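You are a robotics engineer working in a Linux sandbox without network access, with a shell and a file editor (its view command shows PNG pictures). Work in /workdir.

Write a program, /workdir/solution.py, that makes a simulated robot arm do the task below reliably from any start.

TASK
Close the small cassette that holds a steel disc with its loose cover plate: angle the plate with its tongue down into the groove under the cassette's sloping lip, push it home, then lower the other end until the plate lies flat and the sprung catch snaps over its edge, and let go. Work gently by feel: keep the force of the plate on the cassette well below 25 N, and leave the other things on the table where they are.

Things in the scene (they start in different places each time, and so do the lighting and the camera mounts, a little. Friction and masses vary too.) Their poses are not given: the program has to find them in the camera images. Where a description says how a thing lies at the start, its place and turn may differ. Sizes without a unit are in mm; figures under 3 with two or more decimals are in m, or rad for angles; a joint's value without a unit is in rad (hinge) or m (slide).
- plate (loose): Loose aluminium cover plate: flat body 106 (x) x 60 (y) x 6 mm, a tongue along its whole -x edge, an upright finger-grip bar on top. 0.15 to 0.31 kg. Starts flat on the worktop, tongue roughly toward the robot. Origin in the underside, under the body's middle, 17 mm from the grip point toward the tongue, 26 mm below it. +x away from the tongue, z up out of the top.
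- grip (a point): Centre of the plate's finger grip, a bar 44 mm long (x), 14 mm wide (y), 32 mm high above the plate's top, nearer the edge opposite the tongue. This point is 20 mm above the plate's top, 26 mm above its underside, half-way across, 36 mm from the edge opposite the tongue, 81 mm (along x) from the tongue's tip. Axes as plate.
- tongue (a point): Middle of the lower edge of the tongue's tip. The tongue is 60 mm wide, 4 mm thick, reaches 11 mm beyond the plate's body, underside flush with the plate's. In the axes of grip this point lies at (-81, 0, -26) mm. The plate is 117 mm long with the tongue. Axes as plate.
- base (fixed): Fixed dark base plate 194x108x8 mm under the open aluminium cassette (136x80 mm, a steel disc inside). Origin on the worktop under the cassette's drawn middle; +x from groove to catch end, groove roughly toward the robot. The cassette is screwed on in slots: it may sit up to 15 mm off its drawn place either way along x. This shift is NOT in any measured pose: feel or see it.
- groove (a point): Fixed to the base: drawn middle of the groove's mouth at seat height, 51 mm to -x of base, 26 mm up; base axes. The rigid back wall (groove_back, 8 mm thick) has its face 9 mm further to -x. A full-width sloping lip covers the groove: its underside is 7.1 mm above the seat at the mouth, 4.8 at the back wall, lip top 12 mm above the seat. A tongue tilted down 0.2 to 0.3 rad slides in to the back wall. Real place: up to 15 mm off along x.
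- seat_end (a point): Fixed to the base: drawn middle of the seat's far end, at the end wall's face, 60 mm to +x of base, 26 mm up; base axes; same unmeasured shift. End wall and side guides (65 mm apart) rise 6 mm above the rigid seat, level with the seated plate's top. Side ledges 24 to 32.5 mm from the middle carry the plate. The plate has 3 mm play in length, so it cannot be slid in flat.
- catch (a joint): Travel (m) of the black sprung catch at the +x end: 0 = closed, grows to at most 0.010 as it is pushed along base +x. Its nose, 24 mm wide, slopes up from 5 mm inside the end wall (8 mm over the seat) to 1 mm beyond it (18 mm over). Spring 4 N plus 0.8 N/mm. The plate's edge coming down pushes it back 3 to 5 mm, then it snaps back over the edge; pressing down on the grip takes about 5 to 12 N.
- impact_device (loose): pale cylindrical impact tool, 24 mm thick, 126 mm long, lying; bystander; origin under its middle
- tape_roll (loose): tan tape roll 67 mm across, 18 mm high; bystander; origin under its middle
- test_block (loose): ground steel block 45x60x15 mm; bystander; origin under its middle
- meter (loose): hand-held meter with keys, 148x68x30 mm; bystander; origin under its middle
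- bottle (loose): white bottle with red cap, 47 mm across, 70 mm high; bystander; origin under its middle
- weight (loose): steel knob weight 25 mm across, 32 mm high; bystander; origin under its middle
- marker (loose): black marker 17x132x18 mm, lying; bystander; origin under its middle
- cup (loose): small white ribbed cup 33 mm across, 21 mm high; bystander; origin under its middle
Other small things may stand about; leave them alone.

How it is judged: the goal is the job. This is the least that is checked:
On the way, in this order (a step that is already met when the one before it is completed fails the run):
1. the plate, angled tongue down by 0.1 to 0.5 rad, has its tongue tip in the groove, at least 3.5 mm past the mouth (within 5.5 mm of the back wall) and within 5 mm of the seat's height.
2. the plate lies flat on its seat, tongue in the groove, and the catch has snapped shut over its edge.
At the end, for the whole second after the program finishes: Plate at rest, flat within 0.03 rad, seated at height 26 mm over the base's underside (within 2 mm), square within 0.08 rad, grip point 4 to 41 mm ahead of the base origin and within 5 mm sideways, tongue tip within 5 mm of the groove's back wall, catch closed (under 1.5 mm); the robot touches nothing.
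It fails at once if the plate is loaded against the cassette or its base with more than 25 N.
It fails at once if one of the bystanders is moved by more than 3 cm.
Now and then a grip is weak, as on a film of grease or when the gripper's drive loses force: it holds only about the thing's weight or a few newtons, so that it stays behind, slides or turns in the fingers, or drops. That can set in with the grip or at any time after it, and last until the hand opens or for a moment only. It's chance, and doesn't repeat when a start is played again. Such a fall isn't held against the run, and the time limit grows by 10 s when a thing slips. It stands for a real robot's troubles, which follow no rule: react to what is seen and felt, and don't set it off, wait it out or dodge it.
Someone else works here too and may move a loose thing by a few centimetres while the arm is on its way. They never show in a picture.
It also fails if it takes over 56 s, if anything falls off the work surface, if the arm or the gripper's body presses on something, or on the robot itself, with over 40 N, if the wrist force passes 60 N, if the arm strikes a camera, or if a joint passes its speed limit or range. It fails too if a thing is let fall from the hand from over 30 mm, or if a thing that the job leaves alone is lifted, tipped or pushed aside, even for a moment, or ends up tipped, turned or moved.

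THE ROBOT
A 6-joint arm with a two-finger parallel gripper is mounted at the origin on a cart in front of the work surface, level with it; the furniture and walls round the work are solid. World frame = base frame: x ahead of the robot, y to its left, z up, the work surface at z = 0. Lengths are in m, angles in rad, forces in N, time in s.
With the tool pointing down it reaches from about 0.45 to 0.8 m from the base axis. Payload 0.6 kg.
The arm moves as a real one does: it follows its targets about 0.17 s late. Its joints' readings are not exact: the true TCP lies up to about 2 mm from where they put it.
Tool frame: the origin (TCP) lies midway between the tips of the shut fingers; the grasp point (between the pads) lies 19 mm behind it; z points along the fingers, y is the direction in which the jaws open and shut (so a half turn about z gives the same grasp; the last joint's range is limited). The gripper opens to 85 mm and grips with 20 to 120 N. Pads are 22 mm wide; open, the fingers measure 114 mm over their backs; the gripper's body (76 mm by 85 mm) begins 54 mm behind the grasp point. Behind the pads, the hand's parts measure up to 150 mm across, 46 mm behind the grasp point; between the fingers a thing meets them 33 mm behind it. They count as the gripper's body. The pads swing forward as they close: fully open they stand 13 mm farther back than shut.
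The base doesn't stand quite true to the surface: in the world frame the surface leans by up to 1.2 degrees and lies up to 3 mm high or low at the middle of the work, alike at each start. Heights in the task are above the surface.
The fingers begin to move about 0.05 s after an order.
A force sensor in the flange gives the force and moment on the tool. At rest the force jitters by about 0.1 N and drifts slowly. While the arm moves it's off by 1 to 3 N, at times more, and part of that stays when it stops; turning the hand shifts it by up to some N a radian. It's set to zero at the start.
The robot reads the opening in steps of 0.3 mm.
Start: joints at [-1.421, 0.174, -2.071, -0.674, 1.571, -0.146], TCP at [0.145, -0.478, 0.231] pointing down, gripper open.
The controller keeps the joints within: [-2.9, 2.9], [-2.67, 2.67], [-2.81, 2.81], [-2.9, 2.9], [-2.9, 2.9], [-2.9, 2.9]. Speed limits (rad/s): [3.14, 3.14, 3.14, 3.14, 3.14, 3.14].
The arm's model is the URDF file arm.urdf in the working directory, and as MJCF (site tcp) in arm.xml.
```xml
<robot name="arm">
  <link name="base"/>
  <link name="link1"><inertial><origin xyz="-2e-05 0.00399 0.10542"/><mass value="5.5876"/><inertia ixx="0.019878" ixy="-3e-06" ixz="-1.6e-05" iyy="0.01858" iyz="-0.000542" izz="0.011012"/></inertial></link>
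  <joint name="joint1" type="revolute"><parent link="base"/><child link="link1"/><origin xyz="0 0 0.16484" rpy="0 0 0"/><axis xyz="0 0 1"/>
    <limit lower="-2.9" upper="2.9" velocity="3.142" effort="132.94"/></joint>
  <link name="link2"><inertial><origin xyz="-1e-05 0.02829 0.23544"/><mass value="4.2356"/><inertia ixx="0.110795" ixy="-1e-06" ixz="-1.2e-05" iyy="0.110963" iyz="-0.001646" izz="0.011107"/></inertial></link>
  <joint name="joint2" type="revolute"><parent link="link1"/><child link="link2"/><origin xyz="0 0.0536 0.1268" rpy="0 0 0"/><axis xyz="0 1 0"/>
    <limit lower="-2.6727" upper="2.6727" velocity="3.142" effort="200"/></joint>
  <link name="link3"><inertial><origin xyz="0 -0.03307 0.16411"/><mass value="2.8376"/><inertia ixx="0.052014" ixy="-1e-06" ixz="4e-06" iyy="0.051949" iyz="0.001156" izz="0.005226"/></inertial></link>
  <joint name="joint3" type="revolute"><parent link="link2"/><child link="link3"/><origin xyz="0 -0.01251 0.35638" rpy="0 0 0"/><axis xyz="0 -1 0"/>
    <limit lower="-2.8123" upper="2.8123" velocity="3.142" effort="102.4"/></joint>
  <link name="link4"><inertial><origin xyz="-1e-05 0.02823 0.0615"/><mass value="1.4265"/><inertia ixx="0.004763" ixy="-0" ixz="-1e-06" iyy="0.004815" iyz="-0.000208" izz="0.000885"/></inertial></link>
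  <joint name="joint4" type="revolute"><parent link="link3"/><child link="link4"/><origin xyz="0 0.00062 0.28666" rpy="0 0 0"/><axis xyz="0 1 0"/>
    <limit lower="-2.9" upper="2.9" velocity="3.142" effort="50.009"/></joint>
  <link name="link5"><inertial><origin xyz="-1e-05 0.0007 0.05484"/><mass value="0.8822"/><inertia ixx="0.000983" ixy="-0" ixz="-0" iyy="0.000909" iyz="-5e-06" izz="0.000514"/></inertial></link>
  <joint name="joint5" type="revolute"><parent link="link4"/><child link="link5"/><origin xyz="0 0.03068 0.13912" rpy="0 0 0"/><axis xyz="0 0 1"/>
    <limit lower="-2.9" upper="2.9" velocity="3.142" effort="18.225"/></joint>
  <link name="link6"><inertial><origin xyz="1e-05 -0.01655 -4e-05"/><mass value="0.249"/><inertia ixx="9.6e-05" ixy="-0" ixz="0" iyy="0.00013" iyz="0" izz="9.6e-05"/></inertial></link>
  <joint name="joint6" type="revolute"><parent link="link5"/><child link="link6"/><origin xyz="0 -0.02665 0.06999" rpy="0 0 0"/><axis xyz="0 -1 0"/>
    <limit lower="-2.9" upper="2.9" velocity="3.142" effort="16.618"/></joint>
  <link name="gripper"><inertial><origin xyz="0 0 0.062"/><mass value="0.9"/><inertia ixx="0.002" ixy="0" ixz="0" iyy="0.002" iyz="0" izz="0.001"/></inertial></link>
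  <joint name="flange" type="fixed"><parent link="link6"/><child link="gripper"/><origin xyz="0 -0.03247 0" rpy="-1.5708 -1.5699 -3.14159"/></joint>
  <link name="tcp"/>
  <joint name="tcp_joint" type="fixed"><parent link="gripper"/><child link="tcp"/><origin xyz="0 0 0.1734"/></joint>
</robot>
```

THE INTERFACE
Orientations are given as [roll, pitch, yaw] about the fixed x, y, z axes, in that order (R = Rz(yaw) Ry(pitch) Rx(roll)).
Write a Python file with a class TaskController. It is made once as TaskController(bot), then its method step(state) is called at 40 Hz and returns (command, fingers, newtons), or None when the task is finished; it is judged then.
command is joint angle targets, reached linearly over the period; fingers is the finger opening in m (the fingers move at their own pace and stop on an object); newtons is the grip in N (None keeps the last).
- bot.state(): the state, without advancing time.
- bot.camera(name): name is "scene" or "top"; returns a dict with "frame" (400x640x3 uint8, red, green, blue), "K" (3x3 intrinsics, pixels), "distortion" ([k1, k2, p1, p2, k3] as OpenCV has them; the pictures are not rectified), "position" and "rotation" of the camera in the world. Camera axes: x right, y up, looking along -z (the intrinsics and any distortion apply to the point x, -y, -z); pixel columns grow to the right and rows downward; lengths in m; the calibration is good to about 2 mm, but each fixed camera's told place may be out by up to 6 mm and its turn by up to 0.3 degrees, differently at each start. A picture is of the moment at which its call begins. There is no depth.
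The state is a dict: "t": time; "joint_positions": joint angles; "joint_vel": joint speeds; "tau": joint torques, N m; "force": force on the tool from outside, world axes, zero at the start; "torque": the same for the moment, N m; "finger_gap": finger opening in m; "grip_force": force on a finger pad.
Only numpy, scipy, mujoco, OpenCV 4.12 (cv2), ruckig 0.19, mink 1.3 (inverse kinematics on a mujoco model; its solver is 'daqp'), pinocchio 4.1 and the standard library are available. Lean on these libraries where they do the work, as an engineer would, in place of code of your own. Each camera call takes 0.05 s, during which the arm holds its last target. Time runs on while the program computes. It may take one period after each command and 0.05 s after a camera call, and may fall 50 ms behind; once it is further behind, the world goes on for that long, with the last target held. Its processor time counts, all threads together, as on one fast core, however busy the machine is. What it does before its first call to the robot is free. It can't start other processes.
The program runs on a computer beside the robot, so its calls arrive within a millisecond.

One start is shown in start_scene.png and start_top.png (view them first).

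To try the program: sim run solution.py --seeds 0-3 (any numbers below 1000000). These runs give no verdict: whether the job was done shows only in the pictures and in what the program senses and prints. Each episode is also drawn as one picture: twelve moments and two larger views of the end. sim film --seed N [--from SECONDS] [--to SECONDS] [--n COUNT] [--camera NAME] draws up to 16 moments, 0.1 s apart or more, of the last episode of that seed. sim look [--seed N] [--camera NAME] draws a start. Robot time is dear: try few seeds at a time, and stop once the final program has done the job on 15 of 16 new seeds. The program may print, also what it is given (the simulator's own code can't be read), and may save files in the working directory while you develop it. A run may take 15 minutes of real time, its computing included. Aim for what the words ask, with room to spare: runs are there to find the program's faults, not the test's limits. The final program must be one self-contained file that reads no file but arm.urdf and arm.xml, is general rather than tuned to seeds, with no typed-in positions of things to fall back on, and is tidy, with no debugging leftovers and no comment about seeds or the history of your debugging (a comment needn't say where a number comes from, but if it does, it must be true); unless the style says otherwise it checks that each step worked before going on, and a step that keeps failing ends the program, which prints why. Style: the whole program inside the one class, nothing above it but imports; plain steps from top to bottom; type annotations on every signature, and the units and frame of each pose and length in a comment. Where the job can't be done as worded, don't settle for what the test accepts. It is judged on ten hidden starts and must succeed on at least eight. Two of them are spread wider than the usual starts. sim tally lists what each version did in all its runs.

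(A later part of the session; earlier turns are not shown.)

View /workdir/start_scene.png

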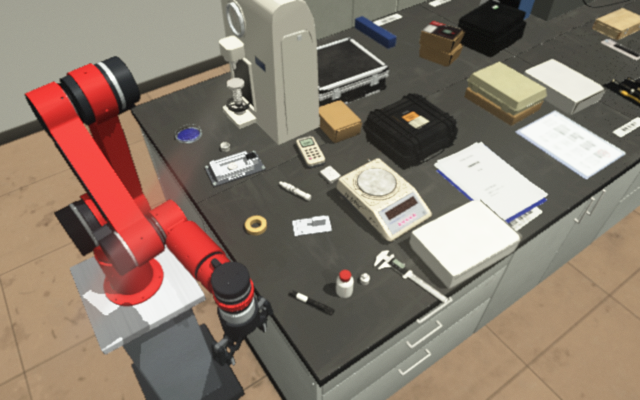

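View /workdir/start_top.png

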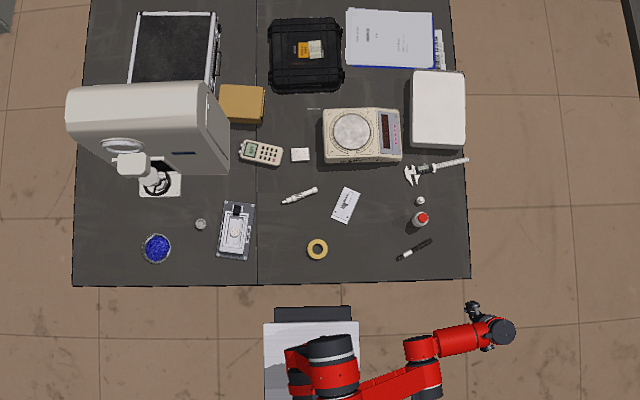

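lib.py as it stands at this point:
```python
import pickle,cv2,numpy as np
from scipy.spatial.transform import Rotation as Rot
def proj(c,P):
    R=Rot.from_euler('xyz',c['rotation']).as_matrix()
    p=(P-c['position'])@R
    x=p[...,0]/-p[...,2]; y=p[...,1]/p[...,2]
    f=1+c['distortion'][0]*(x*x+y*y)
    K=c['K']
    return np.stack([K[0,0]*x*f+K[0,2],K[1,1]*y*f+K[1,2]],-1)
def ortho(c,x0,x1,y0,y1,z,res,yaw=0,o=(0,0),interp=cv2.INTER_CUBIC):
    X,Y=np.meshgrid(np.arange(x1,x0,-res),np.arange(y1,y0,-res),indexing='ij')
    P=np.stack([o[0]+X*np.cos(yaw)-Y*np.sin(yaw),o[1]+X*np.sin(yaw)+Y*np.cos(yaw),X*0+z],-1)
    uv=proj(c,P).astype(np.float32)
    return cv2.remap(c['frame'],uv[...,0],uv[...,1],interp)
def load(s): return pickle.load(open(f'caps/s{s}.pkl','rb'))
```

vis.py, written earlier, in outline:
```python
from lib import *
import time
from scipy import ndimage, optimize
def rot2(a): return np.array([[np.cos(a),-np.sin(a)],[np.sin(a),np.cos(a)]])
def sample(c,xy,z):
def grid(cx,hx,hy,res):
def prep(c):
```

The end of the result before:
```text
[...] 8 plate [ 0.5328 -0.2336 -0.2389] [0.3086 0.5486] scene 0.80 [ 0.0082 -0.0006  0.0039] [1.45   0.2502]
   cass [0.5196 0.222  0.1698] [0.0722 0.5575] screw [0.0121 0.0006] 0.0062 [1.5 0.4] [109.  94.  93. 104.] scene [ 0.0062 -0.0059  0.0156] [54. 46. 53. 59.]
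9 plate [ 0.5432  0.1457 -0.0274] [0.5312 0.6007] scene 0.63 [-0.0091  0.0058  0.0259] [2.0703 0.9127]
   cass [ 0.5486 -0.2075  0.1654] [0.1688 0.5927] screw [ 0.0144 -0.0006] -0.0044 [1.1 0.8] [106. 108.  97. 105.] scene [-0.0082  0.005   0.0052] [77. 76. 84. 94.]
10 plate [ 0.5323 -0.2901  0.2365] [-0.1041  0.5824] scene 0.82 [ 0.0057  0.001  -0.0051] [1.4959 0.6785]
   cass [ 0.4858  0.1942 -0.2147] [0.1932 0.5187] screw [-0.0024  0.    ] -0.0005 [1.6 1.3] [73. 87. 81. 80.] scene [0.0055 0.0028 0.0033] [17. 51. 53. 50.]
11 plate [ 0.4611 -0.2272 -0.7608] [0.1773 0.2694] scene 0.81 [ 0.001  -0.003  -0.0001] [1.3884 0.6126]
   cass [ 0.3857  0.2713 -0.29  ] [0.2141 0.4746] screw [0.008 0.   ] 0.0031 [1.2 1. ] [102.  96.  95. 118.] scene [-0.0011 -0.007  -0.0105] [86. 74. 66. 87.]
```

```bash
cd /workdir; mkdir -p logs; cat > exp1.py <<'E'
import sys; sys.path.insert(0,'/workdir')
import numpy as np, mujoco, mink, ruckig, pickle
from scipy.spatial.transform import Rotation as Rot
E
cat lib.py >> exp1.py; sed '/^from lib/d; /^if __name__/,$d' vis.py >> exp1.py;  sed '/^from vis/d; /^if __name__/,$d' vis2.py >> exp1.py
cat >> exp1.py <<'E'
class TaskController:
    def __init__(s,bot):
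        s.bot=bot; s.m=mujoco.MjModel.from_xml_path('arm.xml'); s.d=mujoco.MjData(s.m)
        s.cfg=mink.Configuration(s.m); s.task=mink.FrameTask('tcp','site',1,.3)
        s.s=bot.state(); s.q=s.s['joint_positions'].copy(); s.gap=0.; s.log=[]; s.tag=''; s.g=s.run(); s.pose=np.zeros(6)
    def fk(s,q):
        s.d.qpos[:]=q; mujoco.mj_kinematics(s.m,s.d); return s.d.site_xpos[0].copy()
    def ik(s,pose,n=2):
        R=Rot.from_euler('xyz',pose[3:]).as_matrix()@np.diag([1,-1,-1])
        s.task.set_target(mink.SE3.from_rotation_and_translation(mink.SO3.from_matrix(R),pose[:3]))
        s.cfg.update(s.q)
        for i in range(n): s.cfg.integrate_inplace(mink.solve_ik(s.cfg,[s.task],1,'daqp',1e-6 if n==2 else 1e-2,limits=[]),1)
        return s.cfg.q.copy()
    def step(s,st):
        s.s=st
        try: next(s.g)
        except StopIteration:
            pickle.dump(s.log,open('logs/exp.pkl','wb')); return None
        s.log.append((s.tag,st,s.pose.copy(),s.fk(st['joint_positions'])))
        return s.q,s.gap,60.
    def traj(s,a,b,v,acc):
        n=len(a); i=ruckig.InputParameter(n); i.current_position=a; i.target_position=b; i.max_velocity=v;i.max_acceleration=acc;i.max_jerk=np.array(acc)*8
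        t=ruckig.Trajectory(n); ruckig.Ruckig(n).calculate(i,t)
        for k in range(int(t.duration/.025)+1): yield np.array(t.at_time(min((k+1)*.025,t.duration))[0])
    def move(s,p,v=.25):
        for x in s.traj(s.pose,p,[v]*3+[1]*3,[.8]*3+[3]*3):
            s.pose=x; s.q=s.ik(x); yield
    def wait(s,t):
        for i in range(int(t/.025)): yield
    def touch(s,d,dist,v,tag):
        s.tag='w'; yield from s.wait(.5)
        s.tag=tag
        f0=s.s['force'].copy(); p0=s.pose.copy()
        for k in range(int(dist/v/.025)):
            s.pose=s.pose+np.r_[d*v*.025,0,0,0]; s.q=s.ik(s.pose); yield
            if -(s.s['force']-f0)@d>4: break
        p=s.fk(s.s['joint_positions']); print(tag,s.s['t'],rot2(-s.c[2])@(p[:2]-s.c[:2]),p[2])
        s.pose[:3]=p; s.q=s.ik(s.pose)
        yield from s.wait(.5)
        s.hit=p
        s.tag='m'
        yield from s.move(s.pose-np.r_[d*.004,0,0,0])
    def run(s):
        c=prep(s.bot.camera('top'))
        b=search(c,CASS,.032,np.array([.58,0]),(.25,.48),np.arange(-1.2,1.21,.1))
        s.c=c=refine(c,b[1],*rect_edges(-.068,.068,.04,.024,.032),.032)[0]
        P=lambda x,y,z:np.r_[c[:2]+rot2(c[2])@[x,y],z,0,0,c[2]]
        s.pose=P(-.06,0,.12); q=s.ik(s.pose,40); s.tag='j'
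        for x in s.traj(s.q,q,[1.5]*6,[3]*6): s.q=x; yield
        s.tag='m'
        yield from s.move(P(-.06,0,.055))
        X=np.r_[rot2(c[2])[:,0],0];Y=np.r_[rot2(c[2])[:,1],0];Z=np.r_[0,0,1.]
        yield from s.touch(-Z,.03,.008,'lip'); z=s.hit[2]
        yield from s.touch(-Z,.03,.015,'lip2')
        yield from s.move(P(-.02,0,z+.004))
        yield from s.move(P(-.02,0,z-.009),.03)
        yield from s.touch(-X,.04,.012,'x')
        yield from s.move(P(-.02,0,z-.009))
        yield from s.touch(Y,.04,.012,'y+')
        yield from s.move(P(-.02,0,z-.009))
        yield from s.touch(-Y,.04,.02,'y-')
        yield from s.move(P(-.02,0,z+.05))
E
sim run exp1.py --seeds 0
cat > pl.py <<'E'
import pickle,numpy as np,sys
np.set_printoptions(precision=2,suppress=True,linewidth=200)
L=pickle.load(open('logs/exp.pkl','rb'))
for i,(tag,s,p,a) in enumerate(L):
    big=any(np.linalg.norm(l[1]['force']-L[max(i-12,0)][1]['force'])>3.5 for l in L[i:i+4]) and tag not in 'jm'
    if big or i%8==0: print(tag,'%.3f'%s['t'],p[:3]*1e3,(a-p[:3])*1e3,s['force'],s['torque']*10,'%.1f'%(s['finger_gap']*1e3))
E
python3 pl.py
```

```text
seed 0: ran (22.42 s, 0.22 s of it while the program computed)
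  peaks (forces smoothed over 0.04 s; joint_speed as a share of its limit): {'wrist_N': 13.49, 'joint_speed': 0.48}
  printed:
    lip 5.8667 [-0.0599  0.    ] 0.03419407870041791
    lip2 7.5667 [-0.0602 -0.0001] 0.03420856774174166
    x 12.2417 [-0.0439  0.    ] 0.025516464858871768
    y+ 16.2917 [-0.02    0.0245] 0.025088298687648725
    y- 19.6417 [-0.02   -0.0274] 0.02534574850004745
seed 0 drawn, picture: /workdir/pics/film_15_0.png
1 run
j 0.000 [431.77  58.45 120.  ] [-287.33 -531.56  103.41] [0. 0. 0.] [-0.   -0.01  0.  ] 85.5
j 0.467 [431.77  58.45 120.  ] [-286.54 -529.1    99.52] [-1.43 -0.22 -0.08] [-0.22  0.86 -0.03] 66.3
j 0.667 [431.77  58.45 120.  ] [-259.89 -514.7    84.64] [-2.2  -0.11  0.3 ] [-0.61  1.15  0.01] 36.1
j 0.867 [431.77  58.45 120.  ] [-187.99 -474.38   67.86] [-2.57 -2.07 -1.25] [-1.02  1.04  0.02] 4.7
j 1.067 [431.77  58.45 120.  ] [ -90.57 -390.3    52.54] [-1.93  1.03 -0.27] [-0.6   0.26  0.01] 0.0
j 1.267 [431.77  58.45 120.  ] [ -14.6  -271.65   38.39] [-3.01 -0.49 -0.72] [-0.37  0.43  0.12] 0.0
j 1.467 [431.77  58.45 120.  ] [  20.23 -142.28   25.5 ] [-3.38  0.04 -0.8 ] [0.64 0.86 0.22] 0.0
j 1.667 [431.77  58.45 120.  ] [ 17.83 -47.72  13.91] [-4.26 -0.59 -0.21] [0.81 1.82 0.27] 0.0
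m 1.867 [431.77  58.45 119.87] [ 3.25 -7.    2.27] [-5.55 -0.54 -0.98] [0.42 2.4  0.34] 0.0
m 2.067 [431.77  58.45 105.43] [ 1.35 -1.18 13.88] [-5.31 -2.03 -0.3 ] [-0.49  1.94  0.35] 0.0
m 2.267 [431.77  58.45  70.88] [ 1.86 -0.71 30.29] [-5.77 -1.29  1.01] [-0.48  2.01  0.5 ] 0.0
m 2.467 [431.77  58.45  55.21] [ 0.91 -0.73 14.45] [-5.31 -1.16 -0.75] [-0.34  1.88  0.35] 0.0
w 2.667 [431.77  58.45  55.  ] [ 0.51 -0.64  1.47] [-5.55 -1.51 -0.56] [-0.29  1.92  0.37] 0.0
w 2.867 [431.77  58.45  55.  ] [ 0.67 -0.22  0.7 ] [-5.83 -1.78 -0.13] [-0.5   1.94  0.32] 0.0
lip 3.067 [431.77  58.45  54.8 ] [ 0.33 -0.05  0.56] [-5.31 -1.54 -0.23] [-0.37  1.82  0.33] 0.0
lip 3.267 [431.77  58.45  53.2 ] [ 0.19 -0.01  1.46] [-5.04 -1.46  0.09] [-0.28  1.93  0.42] 0.0
lip 3.467 [431.77  58.45  51.6 ] [ 0.03 -0.    1.44] [-5.98 -1.21 -0.28] [-0.33  2.03  0.47] 0.0
lip 3.667 [431.77  58.45  50.  ] [-0.03 -0.    1.42] [-5.51 -1.59 -0.47] [-0.35  1.97  0.35] 0.0
lip 3.867 [431.77  58.45  48.4 ] [-0.11  0.    1.4 ] [-5.56 -1.76 -0.42] [-0.37  1.95  0.39] 0.0
lip 4.067 [431.77  58.45  46.8 ] [-0.21  0.    1.36] [-5.62 -1.16  0.51] [-0.25  1.98  0.44] 0.0
lip 4.267 [431.77  58.45  45.2 ] [-0.33  0.01  1.32] [-5.21 -1.59 -0.14] [-0.29  1.89  0.36] 0.0
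lip 4.467 [431.77  58.45  43.6 ] [-0.15  0.    1.39] [-5.6  -1.43 -0.71] [-0.33  1.85  0.39] 0.0
lip 4.667 [431.77  58.45  42.  ] [-0.03 -0.    1.43] [-5.72 -2.02 -0.56] [-0.33  2.03  0.38] 0.0
lip 4.867 [431.77  58.45  40.4 ] [ 0.01 -0.    1.45] [-5.7  -1.78 -0.01] [-0.44  2.07  0.32] 0.0
lip 5.067 [431.77  58.45  38.8 ] [ 0.02 -0.    1.45] [-5.6  -1.82 -0.41] [-0.37  1.98  0.27] 0.0
lip 5.267 [431.77  58.45  37.2 ] [ 0.03 -0.    1.45] [-5.33 -2.    0.08] [-0.41  1.89  0.31] 0.0
lip 5.467 [431.77  58.45  35.6 ] [ 0.03 -0.    1.46] [-5.67 -1.5  -0.02] [-0.37  1.92  0.32] 0.0
lip 5.667 [431.77  58.45  34.  ] [ 0.03 -0.01  1.45] [-5.34 -1.6   0.24] [-0.3   1.85  0.33] 0.0
lip 5.767 [431.77  58.45  33.2 ] [ 0.03 -0.01  1.46] [-5.35 -1.64 -0.4 ] [-0.34  1.88  0.41] 0.0
lip 5.792 [431.77  58.45  33.  ] [ 0.03 -0.    1.45] [-5.26 -1.97  0.21] [-0.24  1.88  0.36] 0.0
lip 5.817 [431.77  58.45  32.8 ] [ 0.07 -0.01  1.5 ] [-5.92 -1.24  1.53] [-0.31  3.32  0.4 ] 0.0
lip 5.842 [431.77  58.45  32.6 ] [ 0.11 -0.01  1.64] [-7.14 -1.63  3.41] [-0.27  6.1   0.21] 0.0
lip 5.867 [431.89  58.44  34.19] [0. 0. 0.] [-8.49 -1.46  5.31] [-0.52  7.93  0.37] 0.0
lip 5.892 [431.89  58.44  34.19] [ 0.04  0.   -0.07] [-10.38  -1.62   7.79] [-0.63 11.23  0.15] 0.0
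lip 5.917 [431.89  58.44  34.19] [ 0.04  0.   -0.11] [-10.61  -1.45   9.45] [-0.58 12.6   0.32] 0.0
lip 5.942 [431.89  58.44  34.19] [ 0.06  0.   -0.1 ] [-11.21  -1.5    9.27] [-0.56 13.4   0.34] 0.0
lip 5.967 [431.89  58.44  34.19] [ 0.05  0.01 -0.09] [-10.98  -1.91   8.91] [-0.71 12.88  0.23] 0.0
lip 5.992 [431.89  58.44  34.19] [ 0.05  0.   -0.11] [-11.02  -1.12   9.  ] [-0.6  13.25  0.27] 0.0
lip 6.017 [431.89  58.44  34.19] [ 0.05  0.   -0.1 ] [-11.13  -1.24   8.92] [-0.44 12.93  0.27] 0.0
lip 6.042 [431.89  58.44  34.19] [ 0.04  0.   -0.07] [-10.49  -1.67   8.04] [-0.61 12.12  0.3 ] 0.0
lip 6.067 [431.89  58.44  34.19] [ 0.04  0.   -0.07] [-10.4   -1.48   8.23] [-0.57 11.91  0.32] 0.0
lip 6.092 [431.89  58.44  34.19] [ 0.03  0.   -0.05] [-9.85 -1.65  7.2 ] [-0.65 11.07  0.33] 0.0
lip 6.117 [431.89  58.44  34.19] [ 0.03  0.   -0.05] [-9.83 -1.45  6.81] [-0.51 10.77  0.43] 0.0
lip 6.142 [431.89  58.44  34.19] [ 0.02 -0.   -0.04] [-9.64 -1.46  6.85] [-0.59 10.22  0.26] 0.0
lip 6.217 [431.89  58.44  34.19] [ 0.02 -0.   -0.03] [-9.38 -1.52  6.23] [-0.46  9.53  0.3 ] 0.0
lip 6.242 [431.89  58.44  34.19] [ 0.02 -0.   -0.03] [-9.35 -0.95  5.88] [-0.51  9.3   0.28] 0.0
lip 6.267 [431.89  58.44  34.19] [ 0.01 -0.   -0.03] [-9.06 -1.83  6.04] [-0.45  9.24  0.3 ] 0.0
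lip 6.292 [431.89  58.44  34.19] [ 0.01  0.   -0.02] [-9.14 -1.79  5.94] [-0.44  9.1   0.28] 0.0
lip 6.317 [431.89  58.44  34.19] [ 0.01 -0.   -0.03] [-8.87 -1.6   5.78] [-0.46  9.11  0.18] 0.0
m 6.467 [431.89  58.44  35.88] [ 0.   0.  -1.7] [-8.97 -1.41  5.94] [-0.52  8.63  0.26] 0.0
w 6.642 [431.89  58.44  38.19] [-0.32  0.03 -2.73] [-5.58 -1.6  -0.39] [-0.31  2.15  0.27] 0.0
w 6.667 [431.89  58.44  38.19] [-0.03  0.04 -2.12] [-5.13 -1.44 -0.65] [-0.25  1.85  0.34] 0.0
w 6.692 [431.89  58.44  38.19] [ 0.26 -0.01 -1.51] [-4.85 -1.25 -0.14] [-0.28  1.87  0.42] 0.0
w 6.717 [431.89  58.44  38.19] [ 0.4  -0.05 -1.05] [-5.5  -1.75 -0.19] [-0.39  1.89  0.43] 0.0
w 6.742 [431.89  58.44  38.19] [ 0.44 -0.03 -0.75] [-5.64 -1.28 -0.45] [-0.34  2.02  0.43] 0.0
w 6.767 [431.89  58.44  38.19] [ 0.42  0.01 -0.56] [-5.65 -1.57 -0.73] [-0.27  2.04  0.44] 0.0
w 6.792 [431.89  58.44  38.19] [ 0.44  0.01 -0.39] [-5.68 -1.33 -0.73] [-0.21  2.09  0.38] 0.0
w 6.817 [431.89  58.44  38.19] [ 0.46 -0.02 -0.27] [-5.57 -1.37 -0.96] [-0.4   2.18  0.32] 0.0
w 6.867 [431.89  58.44  38.19] [ 0.49 -0.03 -0.09] [-5.8  -1.29 -0.83] [-0.36  2.03  0.26] 0.0
w 7.067 [431.89  58.44  38.19] [ 0.23 -0.01 -0.01] [-5.78 -1.43 -0.71] [-0.38  2.18  0.33] 0.0
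lip2 7.267 [431.89  58.44  35.94] [ 0.11 -0.    2.22] [-6.16 -1.19 -0.76] [-0.22  2.04  0.39] 0.0
lip2 7.467 [431.89  58.44  32.94] [-0.21 -0.    2.82] [-5.36 -1.79 -0.5 ] [-0.39  1.91  0.27] 0.0
lip2 7.492 [431.89  58.44  32.57] [-0.29  0.    2.76] [-5.34 -1.34 -0.1 ] [-0.35  1.83  0.31] 0.0
lip2 7.517 [431.89  58.44  32.19] [-0.38  0.01  2.7 ] [-5.11 -1.44 -0.35] [-0.33  1.79  0.34] 0.0
lip2 7.542 [431.89  58.44  31.82] [-0.46  0.01  2.65] [-5.05 -0.57 -0.2 ] [-0.22  1.91  0.3 ] 0.0
lip2 7.567 [431.52  58.45  34.21] [0. 0. 0.] [-7.31 -1.15  4.72] [-0.11  6.32  0.33] 0.0
lip2 7.592 [431.52  58.45  34.21] [ 0.02  0.01 -0.08] [-9.79 -1.26  7.65] [-0.22 10.65  0.35] 0.0
lip2 7.617 [431.52  58.45  34.21] [ 0.06  0.02 -0.18] [-11.78  -1.3   11.56] [-0.73 14.23  0.25] 0.0
lip2 7.642 [431.52  58.45  34.21] [ 0.08  0.02 -0.2 ] [-12.9   -1.23  13.1 ] [-0.72 17.27  0.25] 0.0
lip2 7.667 [431.52  58.45  34.21] [ 0.08  0.01 -0.14] [-12.15  -1.3    9.81] [-0.58 15.62  0.21] 0.0
lip2 7.692 [431.52  58.45  34.21] [ 0.09  0.02 -0.18] [-12.44  -1.1   11.89] [-0.87 17.14  0.23] 0.0
lip2 7.717 [431.52  58.45  34.21] [ 0.08  0.01 -0.16] [-12.06  -1.3   11.12] [-0.87 16.12  0.27] 0.0
lip2 7.742 [431.52  58.45  34.21] [ 0.08  0.02 -0.12] [-12.05  -1.33   9.57] [-0.77 15.71  0.23] 0.0
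lip2 7.767 [431.52  58.45  34.21] [ 0.07  0.02 -0.12] [-11.39  -1.47   9.12] [-0.75 14.42  0.25] 0.0
lip2 7.792 [431.52  58.45  34.21] [ 0.07  0.02 -0.08] [-10.88  -1.27   7.55] [-0.77 13.54  0.22] 0.0
lip2 7.817 [431.52  58.45  34.21] [ 0.05  0.02 -0.08] [-10.55  -1.08   7.48] [-0.79 12.59  0.19] 0.0
lip2 7.842 [431.52  58.45  34.21] [ 0.05  0.01 -0.08] [-10.3   -1.42   7.35] [-0.72 12.33  0.2 ] 0.0
lip2 7.867 [431.52  58.45  34.21] [ 0.05  0.02 -0.06] [-10.16  -1.47   6.81] [-0.71 11.72  0.25] 0.0
lip2 7.917 [431.52  58.45  34.21] [ 0.04  0.01 -0.06] [-10.03  -0.91   6.57] [-0.69 11.41  0.27] 0.0
lip2 7.942 [431.52  58.45  34.21] [ 0.05  0.02 -0.05] [-9.79 -1.15  6.46] [-0.73 11.19  0.27] 0.0
lip2 7.967 [431.52  58.45  34.21] [ 0.04  0.02 -0.05] [-9.89 -1.47  6.29] [-0.83 11.11  0.18] 0.0
lip2 7.992 [431.52  58.45  34.21] [ 0.05  0.02 -0.04] [-9.73 -1.59  6.17] [-0.75 11.08  0.27] 0.0
lip2 8.017 [431.52  58.45  34.21] [ 0.04  0.02 -0.05] [-9.67 -1.59  6.58] [-0.65 11.06  0.3 ] 0.0
lip2 8.042 [431.52  58.45  34.21] [ 0.04  0.02 -0.05] [-9.92 -1.17  6.21] [-0.73 10.98  0.22] 0.0
m 8.067 [431.52  58.45  34.23] [ 0.04  0.02 -0.06] [-9.72 -1.42  6.3 ] [-0.73 10.88  0.18] 0.0
m 8.267 [431.52  58.45  38.1 ] [-0.03  0.01 -3.68] [-5.5  -1.11 -0.38] [-0.49  2.3   0.32] 0.0
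m 8.467 [435.11  56.23  38.2 ] [-3.27  2.26 -0.59] [-5.77 -1.53 -0.29] [-0.35  1.98  0.36] 0.0
m 8.667 [458.43  51.13  38.2 ] [-20.37   4.8   -0.77] [-6.47 -1.96 -1.14] [-0.18  2.48  0.37] 0.0
m 8.867 [470.01  46.87  38.19] [-10.65   3.98  -0.12] [-5.82 -1.38 -1.23] [-0.29  1.82  0.43] 0.0
m 9.067 [470.05  46.84  35.75] [-1.4   0.61  2.79] [-6.06 -1.98 -0.57] [-0.46  2.11  0.36] 0.0
m 9.267 [470.05  46.84  29.75] [-0.73  0.18  4.81] [-5.19 -1.39  0.25] [-0.29  2.03  0.35] 0.0
m 9.467 [470.05  46.84  25.2 ] [-0.29  0.09  3.71] [-5.33 -2.02 -0.16] [-0.33  1.86  0.39] 0.0
w 9.667 [470.05  46.84  25.19] [-0.21  0.04  0.3 ] [-6.05 -2.07 -0.08] [-0.39  2.04  0.3 ] 0.0
w 9.867 [470.05  46.84  25.19] [0.05 0.02 0.14] [-5.7  -1.93 -0.38] [-0.52  2.04  0.38] 0.0
x 10.067 [469.19  47.1   25.19] [ 0.91 -0.24  0.08] [-5.65 -2.18  0.19] [-0.46  1.93  0.32] 0.0
x 10.267 [466.89  47.8   25.19] [ 2.71 -0.9   0.34] [-5.55 -1.63 -0.62] [-0.58  1.95  0.32] 0.0
x 10.467 [464.59  48.49  25.19] [ 2.33 -0.98  0.07] [-4.8  -1.03 -0.23] [-0.3   1.85  0.28] 0.0
x 10.667 [462.3   49.19  25.19] [ 2.19 -0.73  0.01] [-4.72 -1.74  0.02] [-0.33  1.74  0.31] 0.0
x 10.867 [460.    49.89  25.19] [ 2.15 -0.64  0.01] [-5.37 -1.62 -0.24] [-0.4   1.93  0.4 ] 0.0
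x 11.067 [457.7   50.58  25.19] [ 2.15 -0.62  0.05] [-5.07 -1.42 -0.77] [-0.44  1.84  0.29] 0.0
x 11.267 [455.41  51.28  25.19] [ 2.19 -0.62  0.13] [-5.58 -1.61 -0.53] [-0.48  2.07  0.32] 0.0
x 11.467 [453.11  51.97  25.19] [ 2.15 -0.61  0.05] [-5.52 -1.61 -1.05] [-0.47  1.85  0.3 ] 0.0
x 11.667 [450.81  52.67  25.19] [ 2.14 -0.62  0.03] [-5.41 -1.99 -0.25] [-0.42  1.95  0.36] 0.0
x 11.867 [448.52  53.37  25.19] [ 2.15 -0.62  0.03] [-5.55 -1.91 -0.49] [-0.39  1.83  0.26] 0.0
x 12.067 [446.22  54.06  25.19] [ 2.15 -0.62  0.03] [-4.65 -2.07 -0.68] [-0.5   1.83  0.31] 0.0
x 12.142 [445.36  54.33  25.19] [ 2.14 -0.62  0.03] [-4.95 -1.68 -0.75] [-0.45  1.75  0.33] 0.0
x 12.167 [445.07  54.41  25.19] [ 2.17 -0.64  0.04] [-4.08 -1.87 -1.6 ] [-0.84 -1.29  0.29] 0.0
x 12.192 [444.78  54.5   25.19] [ 2.48 -0.72  0.16] [-3.17 -2.09 -2.33] [-1.35 -1.94  0.34] 0.0
x 12.217 [444.5   54.59  25.19] [ 2.7  -0.81  0.26] [-2.22 -1.93 -3.32] [-1.5  -4.97  0.34] 0.0
x 12.242 [447.18  53.78  25.52] [0. 0. 0.] [-0.51 -2.16 -4.87] [-1.95 -7.85  0.34] 0.0
x 12.267 [447.18  53.78  25.52] [-0.05 -0.    0.07] [ 0.28 -2.81 -5.81] [ -2.34 -10.36   0.38] 0.0
x 12.292 [447.18  53.78  25.52] [-0.07 -0.01  0.14] [ 1.47 -2.49 -6.62] [ -2.59 -13.07   0.23] 0.0
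x 12.317 [447.18  53.78  25.52] [-0.06 -0.01  0.13] [ 1.48 -2.4  -6.81] [ -2.54 -12.08   0.33] 0.0
x 12.342 [447.18  53.78  25.52] [-0.07 -0.01  0.13] [ 1.6  -2.47 -6.67] [ -2.38 -12.56   0.29] 0.0
x 12.367 [447.18  53.78  25.52] [-0.06 -0.01  0.12] [ 1.37 -2.36 -5.94] [ -2.38 -11.64   0.32] 0.0
x 12.392 [447.18  53.78  25.52] [-0.03 -0.01  0.1 ] [ 0.44 -2.37 -4.82] [-2.45 -9.88  0.32] 0.0
x 12.417 [447.18  53.78  25.52] [-0.02 -0.01  0.06] [-0.7  -2.39 -4.25] [-2.46 -8.4   0.34] 0.0
x 12.442 [447.18  53.78  25.52] [ 0.   -0.01  0.03] [-1.35 -1.96 -2.69] [-2.39 -6.83  0.39] 0.0
x 12.467 [447.18  53.78  25.52] [ 0.01 -0.01  0.01] [-1.56 -2.13 -1.97] [-2.43 -5.97  0.36] 0.0
x 12.542 [447.18  53.78  25.52] [ 0.03  0.   -0.04] [-2.1  -2.56 -0.64] [-2.39 -4.44  0.46] 0.0
x 12.567 [447.18  53.78  25.52] [ 0.03 -0.   -0.04] [-2.02 -2.25 -0.78] [-2.39 -4.54  0.45] 0.0
x 12.592 [447.18  53.78  25.52] [ 0.02  0.   -0.05] [-2.36 -2.24 -0.67] [-2.42 -4.52  0.39] 0.0
x 12.617 [447.18  53.78  25.52] [ 0.03 -0.   -0.04] [-1.86 -2.46 -0.42] [-2.35 -4.6   0.4 ] 0.0
x 12.642 [447.18  53.78  25.52] [ 0.02 -0.   -0.04] [-1.93 -2.42 -0.39] [-2.32 -4.68  0.37] 0.0
x 12.667 [447.18  53.78  25.52] [ 0.02  0.   -0.05] [-2.32 -2.63 -0.68] [-2.42 -4.74  0.37] 0.0
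x 12.692 [447.18  53.78  25.52] [ 0.02 -0.   -0.04] [-2.01 -2.46 -0.85] [-2.4  -4.92  0.4 ] 0.0
x 12.717 [447.18  53.78  25.52] [ 0.02 -0.   -0.04] [-1.96 -2.18 -1.28] [-2.37 -5.04  0.38] 0.0
m 12.867 [449.55  53.11  25.52] [-2.35  0.67 -0.05] [-2.2  -2.51 -0.67] [-2.32 -4.57  0.38] 0.0
m 13.067 [451.45  52.2   25.47] [-2.94  1.3  -0.78] [-4.82 -1.21 -0.32] [-0.37  1.86  0.32] 0.0
m 13.267 [464.31  48.97  25.32] [-11.83   2.96  -0.45] [-6.66 -1.23 -0.77] [-0.42  2.41  0.3 ] 0.0
m 13.467 [470.05  46.84  25.19] [-4.98  1.91  0.11] [-5.88 -1.13 -0.39] [-0.35  1.85  0.41] 0.0
w 13.667 [470.05  46.84  25.19] [-0.7   0.25  0.09] [-5.41 -1.55 -0.68] [-0.44  1.91  0.33] 0.0
w 13.867 [470.05  46.84  25.19] [-0.16  0.09  0.09] [-5.79 -1.55 -0.29] [-0.38  2.01  0.32] 0.0
y+ 14.067 [470.4   47.99  25.19] [-0.34 -1.1   0.13] [-5.89 -1.3  -0.46] [-0.34  2.1   0.38] 0.0
y+ 14.267 [471.09  50.28  25.19] [-0.46 -2.45  0.18] [-6.35 -1.95 -0.28] [-0.38  2.08  0.45] 0.0
y+ 14.467 [471.79  52.58  25.19] [-0.5  -2.26  0.21] [-5.52 -2.   -0.26] [-0.48  2.02  0.28] 0.0
y+ 14.667 [472.48  54.88  25.19] [-0.59 -2.12  0.11] [-5.57 -1.94 -0.4 ] [-0.46  1.82  0.36] 0.0
y+ 14.867 [473.18  57.17  25.19] [-0.64 -2.09  0.01] [-5.88 -1.77 -0.77] [-0.41  2.11  0.39] 0.0
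y+ 15.067 [473.88  59.47  25.19] [-0.65 -2.09 -0.01] [-5.86 -1.71 -0.36] [-0.54  2.07  0.37] 0.0
y+ 15.267 [474.57  61.77  25.19] [-0.65 -2.09 -0.01] [-5.56 -2.04 -0.33] [-0.52  1.91  0.37] 0.0
y+ 15.467 [475.27  64.07  25.19] [-0.66 -2.09 -0.02] [-5.69 -1.98 -0.7 ] [-0.43  2.02  0.41] 0.0
y+ 15.667 [475.97  66.36  25.19] [-0.66 -2.1  -0.02] [-5.1  -1.83 -0.9 ] [-0.51  1.88  0.32] 0.0
y+ 15.867 [476.66  68.66  25.19] [-0.66 -2.09 -0.02] [-5.73 -1.37 -0.53] [-0.39  2.    0.39] 0.0
y+ 16.067 [477.36  70.96  25.19] [-0.65 -2.09 -0.02] [-5.33 -2.04 -0.7 ] [-0.5   1.96  0.39] 0.0
y+ 16.192 [477.79  72.39  25.19] [-0.66 -2.17 -0.02] [-5.37 -1.88 -0.43] [-1.52  2.88  0.44] -0.0
y+ 16.217 [477.88  72.68  25.19] [-0.74 -2.42 -0.04] [-6.64 -3.23  0.75] [-3.15  4.04  0.54] -0.0
y+ 16.242 [477.97  72.97  25.19] [-0.81 -2.69 -0.06] [-7.38 -3.81  1.2 ] [-4.05  5.41  0.59] -0.0
y+ 16.267 [478.06  73.25  25.19] [-0.87 -2.96 -0.09] [-7.57 -4.85  1.83] [-5.7   6.1   0.47] -0.0
y+ 16.292 [477.21  70.31  25.09] [0. 0. 0.] [-8.34 -5.27  2.11] [-7.25  7.29  0.54] -0.0
y+ 16.317 [477.21  70.31  25.09] [ 0.02  0.02 -0.01] [-9.24 -5.78  2.72] [-8.69  8.69  0.62] -0.0
y+ 16.342 [477.21  70.31  25.09] [ 0.03  0.05 -0.02] [-9.51 -6.78  3.14] [-10.13   9.98   0.64] -0.0
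y+ 16.367 [477.21  70.31  25.09] [ 0.02  0.05 -0.02] [-9.46 -6.82  3.45] [-10.38   9.44   0.7 ] -0.0
y+ 16.392 [477.21  70.31  25.09] [ 0.03  0.03 -0.02] [-9.69 -6.29  3.36] [-9.24  9.74  0.71] -0.0
y+ 16.417 [477.21  70.31  25.09] [ 0.04  0.01 -0.05] [-9.12 -6.48  2.71] [-8.71  9.02  0.57] -0.0
y+ 16.442 [477.21  70.31  25.09] [ 0.06  0.   -0.07] [-9.17 -5.98  2.42] [-8.27  8.38  0.67] -0.0
y+ 16.467 [477.21  70.31  25.09] [ 0.07 -0.01 -0.09] [-8.93 -5.39  2.2 ] [-7.39  7.89  0.66] -0.0
y+ 16.492 [477.21  70.31  25.09] [ 0.09 -0.04 -0.12] [-8.15 -5.04  1.8 ] [-6.5   7.29  0.66] -0.0
y+ 16.642 [477.21  70.31  25.09] [ 0.09 -0.04 -0.13] [-7.58 -4.51  0.82] [-6.48  5.82  0.6 ] -0.0
y+ 16.667 [477.21  70.31  25.09] [ 0.09 -0.04 -0.12] [-7.3  -4.64  0.43] [-6.46  5.53  0.56] -0.0
y+ 16.692 [477.21  70.31  25.09] [ 0.09 -0.05 -0.12] [-7.42 -4.34  0.11] [-6.38  5.24  0.43] -0.0
y+ 16.717 [477.21  70.31  25.09] [ 0.09 -0.04 -0.12] [-7.16 -4.29  0.35] [-6.64  5.01  0.56] -0.0
y+ 16.742 [477.21  70.31  25.09] [ 0.09 -0.05 -0.11] [-6.91 -4.83 -0.05] [-6.51  4.65  0.48] -0.0
y+ 16.767 [477.21  70.31  25.09] [ 0.09 -0.05 -0.11] [-7.01 -4.91 -0.37] [-6.48  4.39  0.53] -0.0
m 16.867 [476.82  69.32  25.09] [ 0.47  0.94 -0.11] [-6.29 -4.44 -1.06] [-6.56  3.52  0.46] -0.0
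m 17.067 [476.03  66.47  25.09] [0.93 3.16 0.12] [-5.41 -1.69 -0.35] [-0.14  1.97  0.39] -0.0
m 17.267 [473.14  57.15  25.14] [ 2.49  9.39 -0.17] [-5.26 -1.12 -0.62] [-0.25  1.82  0.33] 0.0
m 17.467 [470.1   46.89  25.19] [ 2.52  8.36 -0.45] [-5.22 -1.93 -0.83] [-0.54  2.02  0.4 ] 0.0
w 17.667 [470.05  46.84  25.19] [ 0.39  0.96 -0.17] [-5.97 -1.52 -0.5 ] [-0.42  2.17  0.43] 0.0
w 17.867 [470.05  46.84  25.19] [ 0.1   0.25 -0.  ] [-5.62 -1.15 -0.43] [-0.26  2.05  0.46] 0.0
y- 18.067 [469.76  45.88  25.19] [0.32 1.09 0.01] [-5.58 -0.58 -0.17] [-0.11  2.    0.42] 0.0
y- 18.267 [468.6   42.05  25.19] [0.98 3.23 0.02] [-5.56 -1.06 -0.87] [-0.22  1.93  0.39] 0.0
y- 18.467 [467.44  38.23  25.19] [1.06 3.4  0.01] [-5.15 -1.39 -0.71] [-0.31  1.84  0.33] 0.0
y- 18.667 [466.28  34.4   25.19] [1.08 3.42 0.02] [-5.81 -1.14 -0.86] [-0.26  1.99  0.4 ] 0.0
y- 18.867 [465.12  30.57  25.19] [1.09 3.45 0.02] [-5.23 -1.14 -0.49] [-0.41  1.86  0.4 ] 0.0
y- 19.067 [463.95  26.74  25.19] [1.09 3.46 0.02] [-5.61 -1.43 -0.65] [-0.38  1.83  0.42] 0.0
y- 19.267 [462.79  22.91  25.19] [1.1  3.46 0.04] [-5.71 -1.06 -0.7 ] [-0.16  1.93  0.43] 0.0
y- 19.467 [461.63  19.09  25.19] [1.11 3.46 0.06] [-5.79 -1.21 -0.43] [-0.21  1.86  0.46] 0.0
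y- 19.542 [461.2   17.65  25.19] [1.12 3.46 0.08] [-5.17 -1.31 -0.13] [-0.22  1.74  0.38] 0.0
y- 19.567 [461.05  17.17  25.19] [1.13 3.51 0.08] [-4.84 -2.04 -0.36] [0.72 1.04 0.4 ] -0.0
y- 19.592 [460.91  16.69  25.19] [1.26 3.97 0.11] [-3.85  1.79 -1.65] [ 4.77 -0.89  0.55] -0.0
y- 19.617 [460.76  16.22  25.19] [1.39 4.43 0.12] [-2.58  2.33 -2.29] [ 6.14 -3.06  0.61] -0.0
y- 19.642 [462.12  20.62  25.35] [0. 0. 0.] [-2.07  3.69 -3.33] [ 8.23 -4.89  0.74] -0.0
y- 19.667 [462.12  20.62  25.35] [-0.02 -0.03  0.01] [-1.4   4.85 -4.5 ] [11.23 -6.77  0.72] -0.0
y- 19.692 [462.12  20.62  25.35] [-0.04 -0.06  0.01] [-0.32  5.13 -4.61] [13.17 -8.09  0.67] -0.0
y- 19.717 [462.12  20.62  25.35] [-0.02 -0.05  0.02] [-0.93  5.11 -4.22] [12.87 -7.36  0.63] -0.0
y- 19.742 [462.12  20.62  25.35] [-0.03 -0.03  0.03] [-0.67  4.16 -5.05] [10.89 -8.29  0.63] -0.0
y- 19.767 [462.12  20.62  25.35] [-0.04 -0.    0.05] [-0.86  3.71 -4.1 ] [ 9.57 -6.89  0.63] -0.0
y- 19.792 [462.12  20.62  25.35] [-0.06  0.01  0.08] [-1.77  3.36 -3.56] [ 8.77 -5.85  0.72] -0.0
y- 19.817 [462.12  20.62  25.35] [-0.08  0.03  0.1 ] [-2.02  2.41 -2.89] [ 7.59 -5.29  0.61] -0.0
y- 19.842 [462.12  20.62  25.35] [-0.08  0.04  0.1 ] [-2.02  2.44 -2.91] [ 6.6  -4.52  0.6 ] -0.0
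y- 19.867 [462.12  20.62  25.35] [-0.08  0.05  0.11] [-2.43  1.47 -2.47] [ 6.05 -4.05  0.66] -0.0
y- 19.967 [462.12  20.62  25.35] [-0.07  0.05  0.09] [-2.62  1.55 -1.51] [ 5.69 -3.02  0.65] -0.0
y- 19.992 [462.12  20.62  25.35] [-0.07  0.04  0.08] [-2.72  1.89 -1.62] [ 5.89 -2.85  0.62] -0.0
y- 20.017 [462.12  20.62  25.35] [-0.08  0.05  0.07] [-3.14  1.96 -1.63] [ 5.82 -2.63  0.68] -0.0
y- 20.042 [462.12  20.62  25.35] [-0.08  0.05  0.07] [-3.34  1.89 -1.14] [ 5.82 -2.28  0.63] -0.0
y- 20.067 [462.12  20.62  25.35] [-0.07  0.04  0.07] [-3.06  1.73 -1.45] [ 5.83 -2.27  0.75] -0.0
y- 20.092 [462.12  20.62  25.35] [-0.07  0.04  0.07] [-3.36  1.92 -1.19] [ 5.81 -2.02  0.61] -0.0
m 20.267 [462.79  22.99  25.35] [-0.72 -2.33  0.05] [-4.21  1.9  -0.31] [ 5.46 -0.19  0.62] -0.0
m 20.467 [463.66  24.9   25.8 ] [-1.17 -2.66 -0.59] [-5.38 -1.57 -0.52] [-0.24  1.77  0.28] 0.0
m 20.667 [465.92  32.79  43.71] [ -2.73  -7.07 -16.51] [-5.3  -1.67 -1.73] [-0.51  1.98  0.39] 0.0
m 20.867 [468.18  41.45  75.36] [ -2.64  -8.   -27.46] [-5.43 -1.61 -1.33] [-0.42  1.96  0.34] 0.0
m 21.067 [470.05  46.84  84.19] [-1.14 -4.88 -8.59] [-5.12 -1.91  0.28] [-0.29  1.9   0.38] 0.0
```

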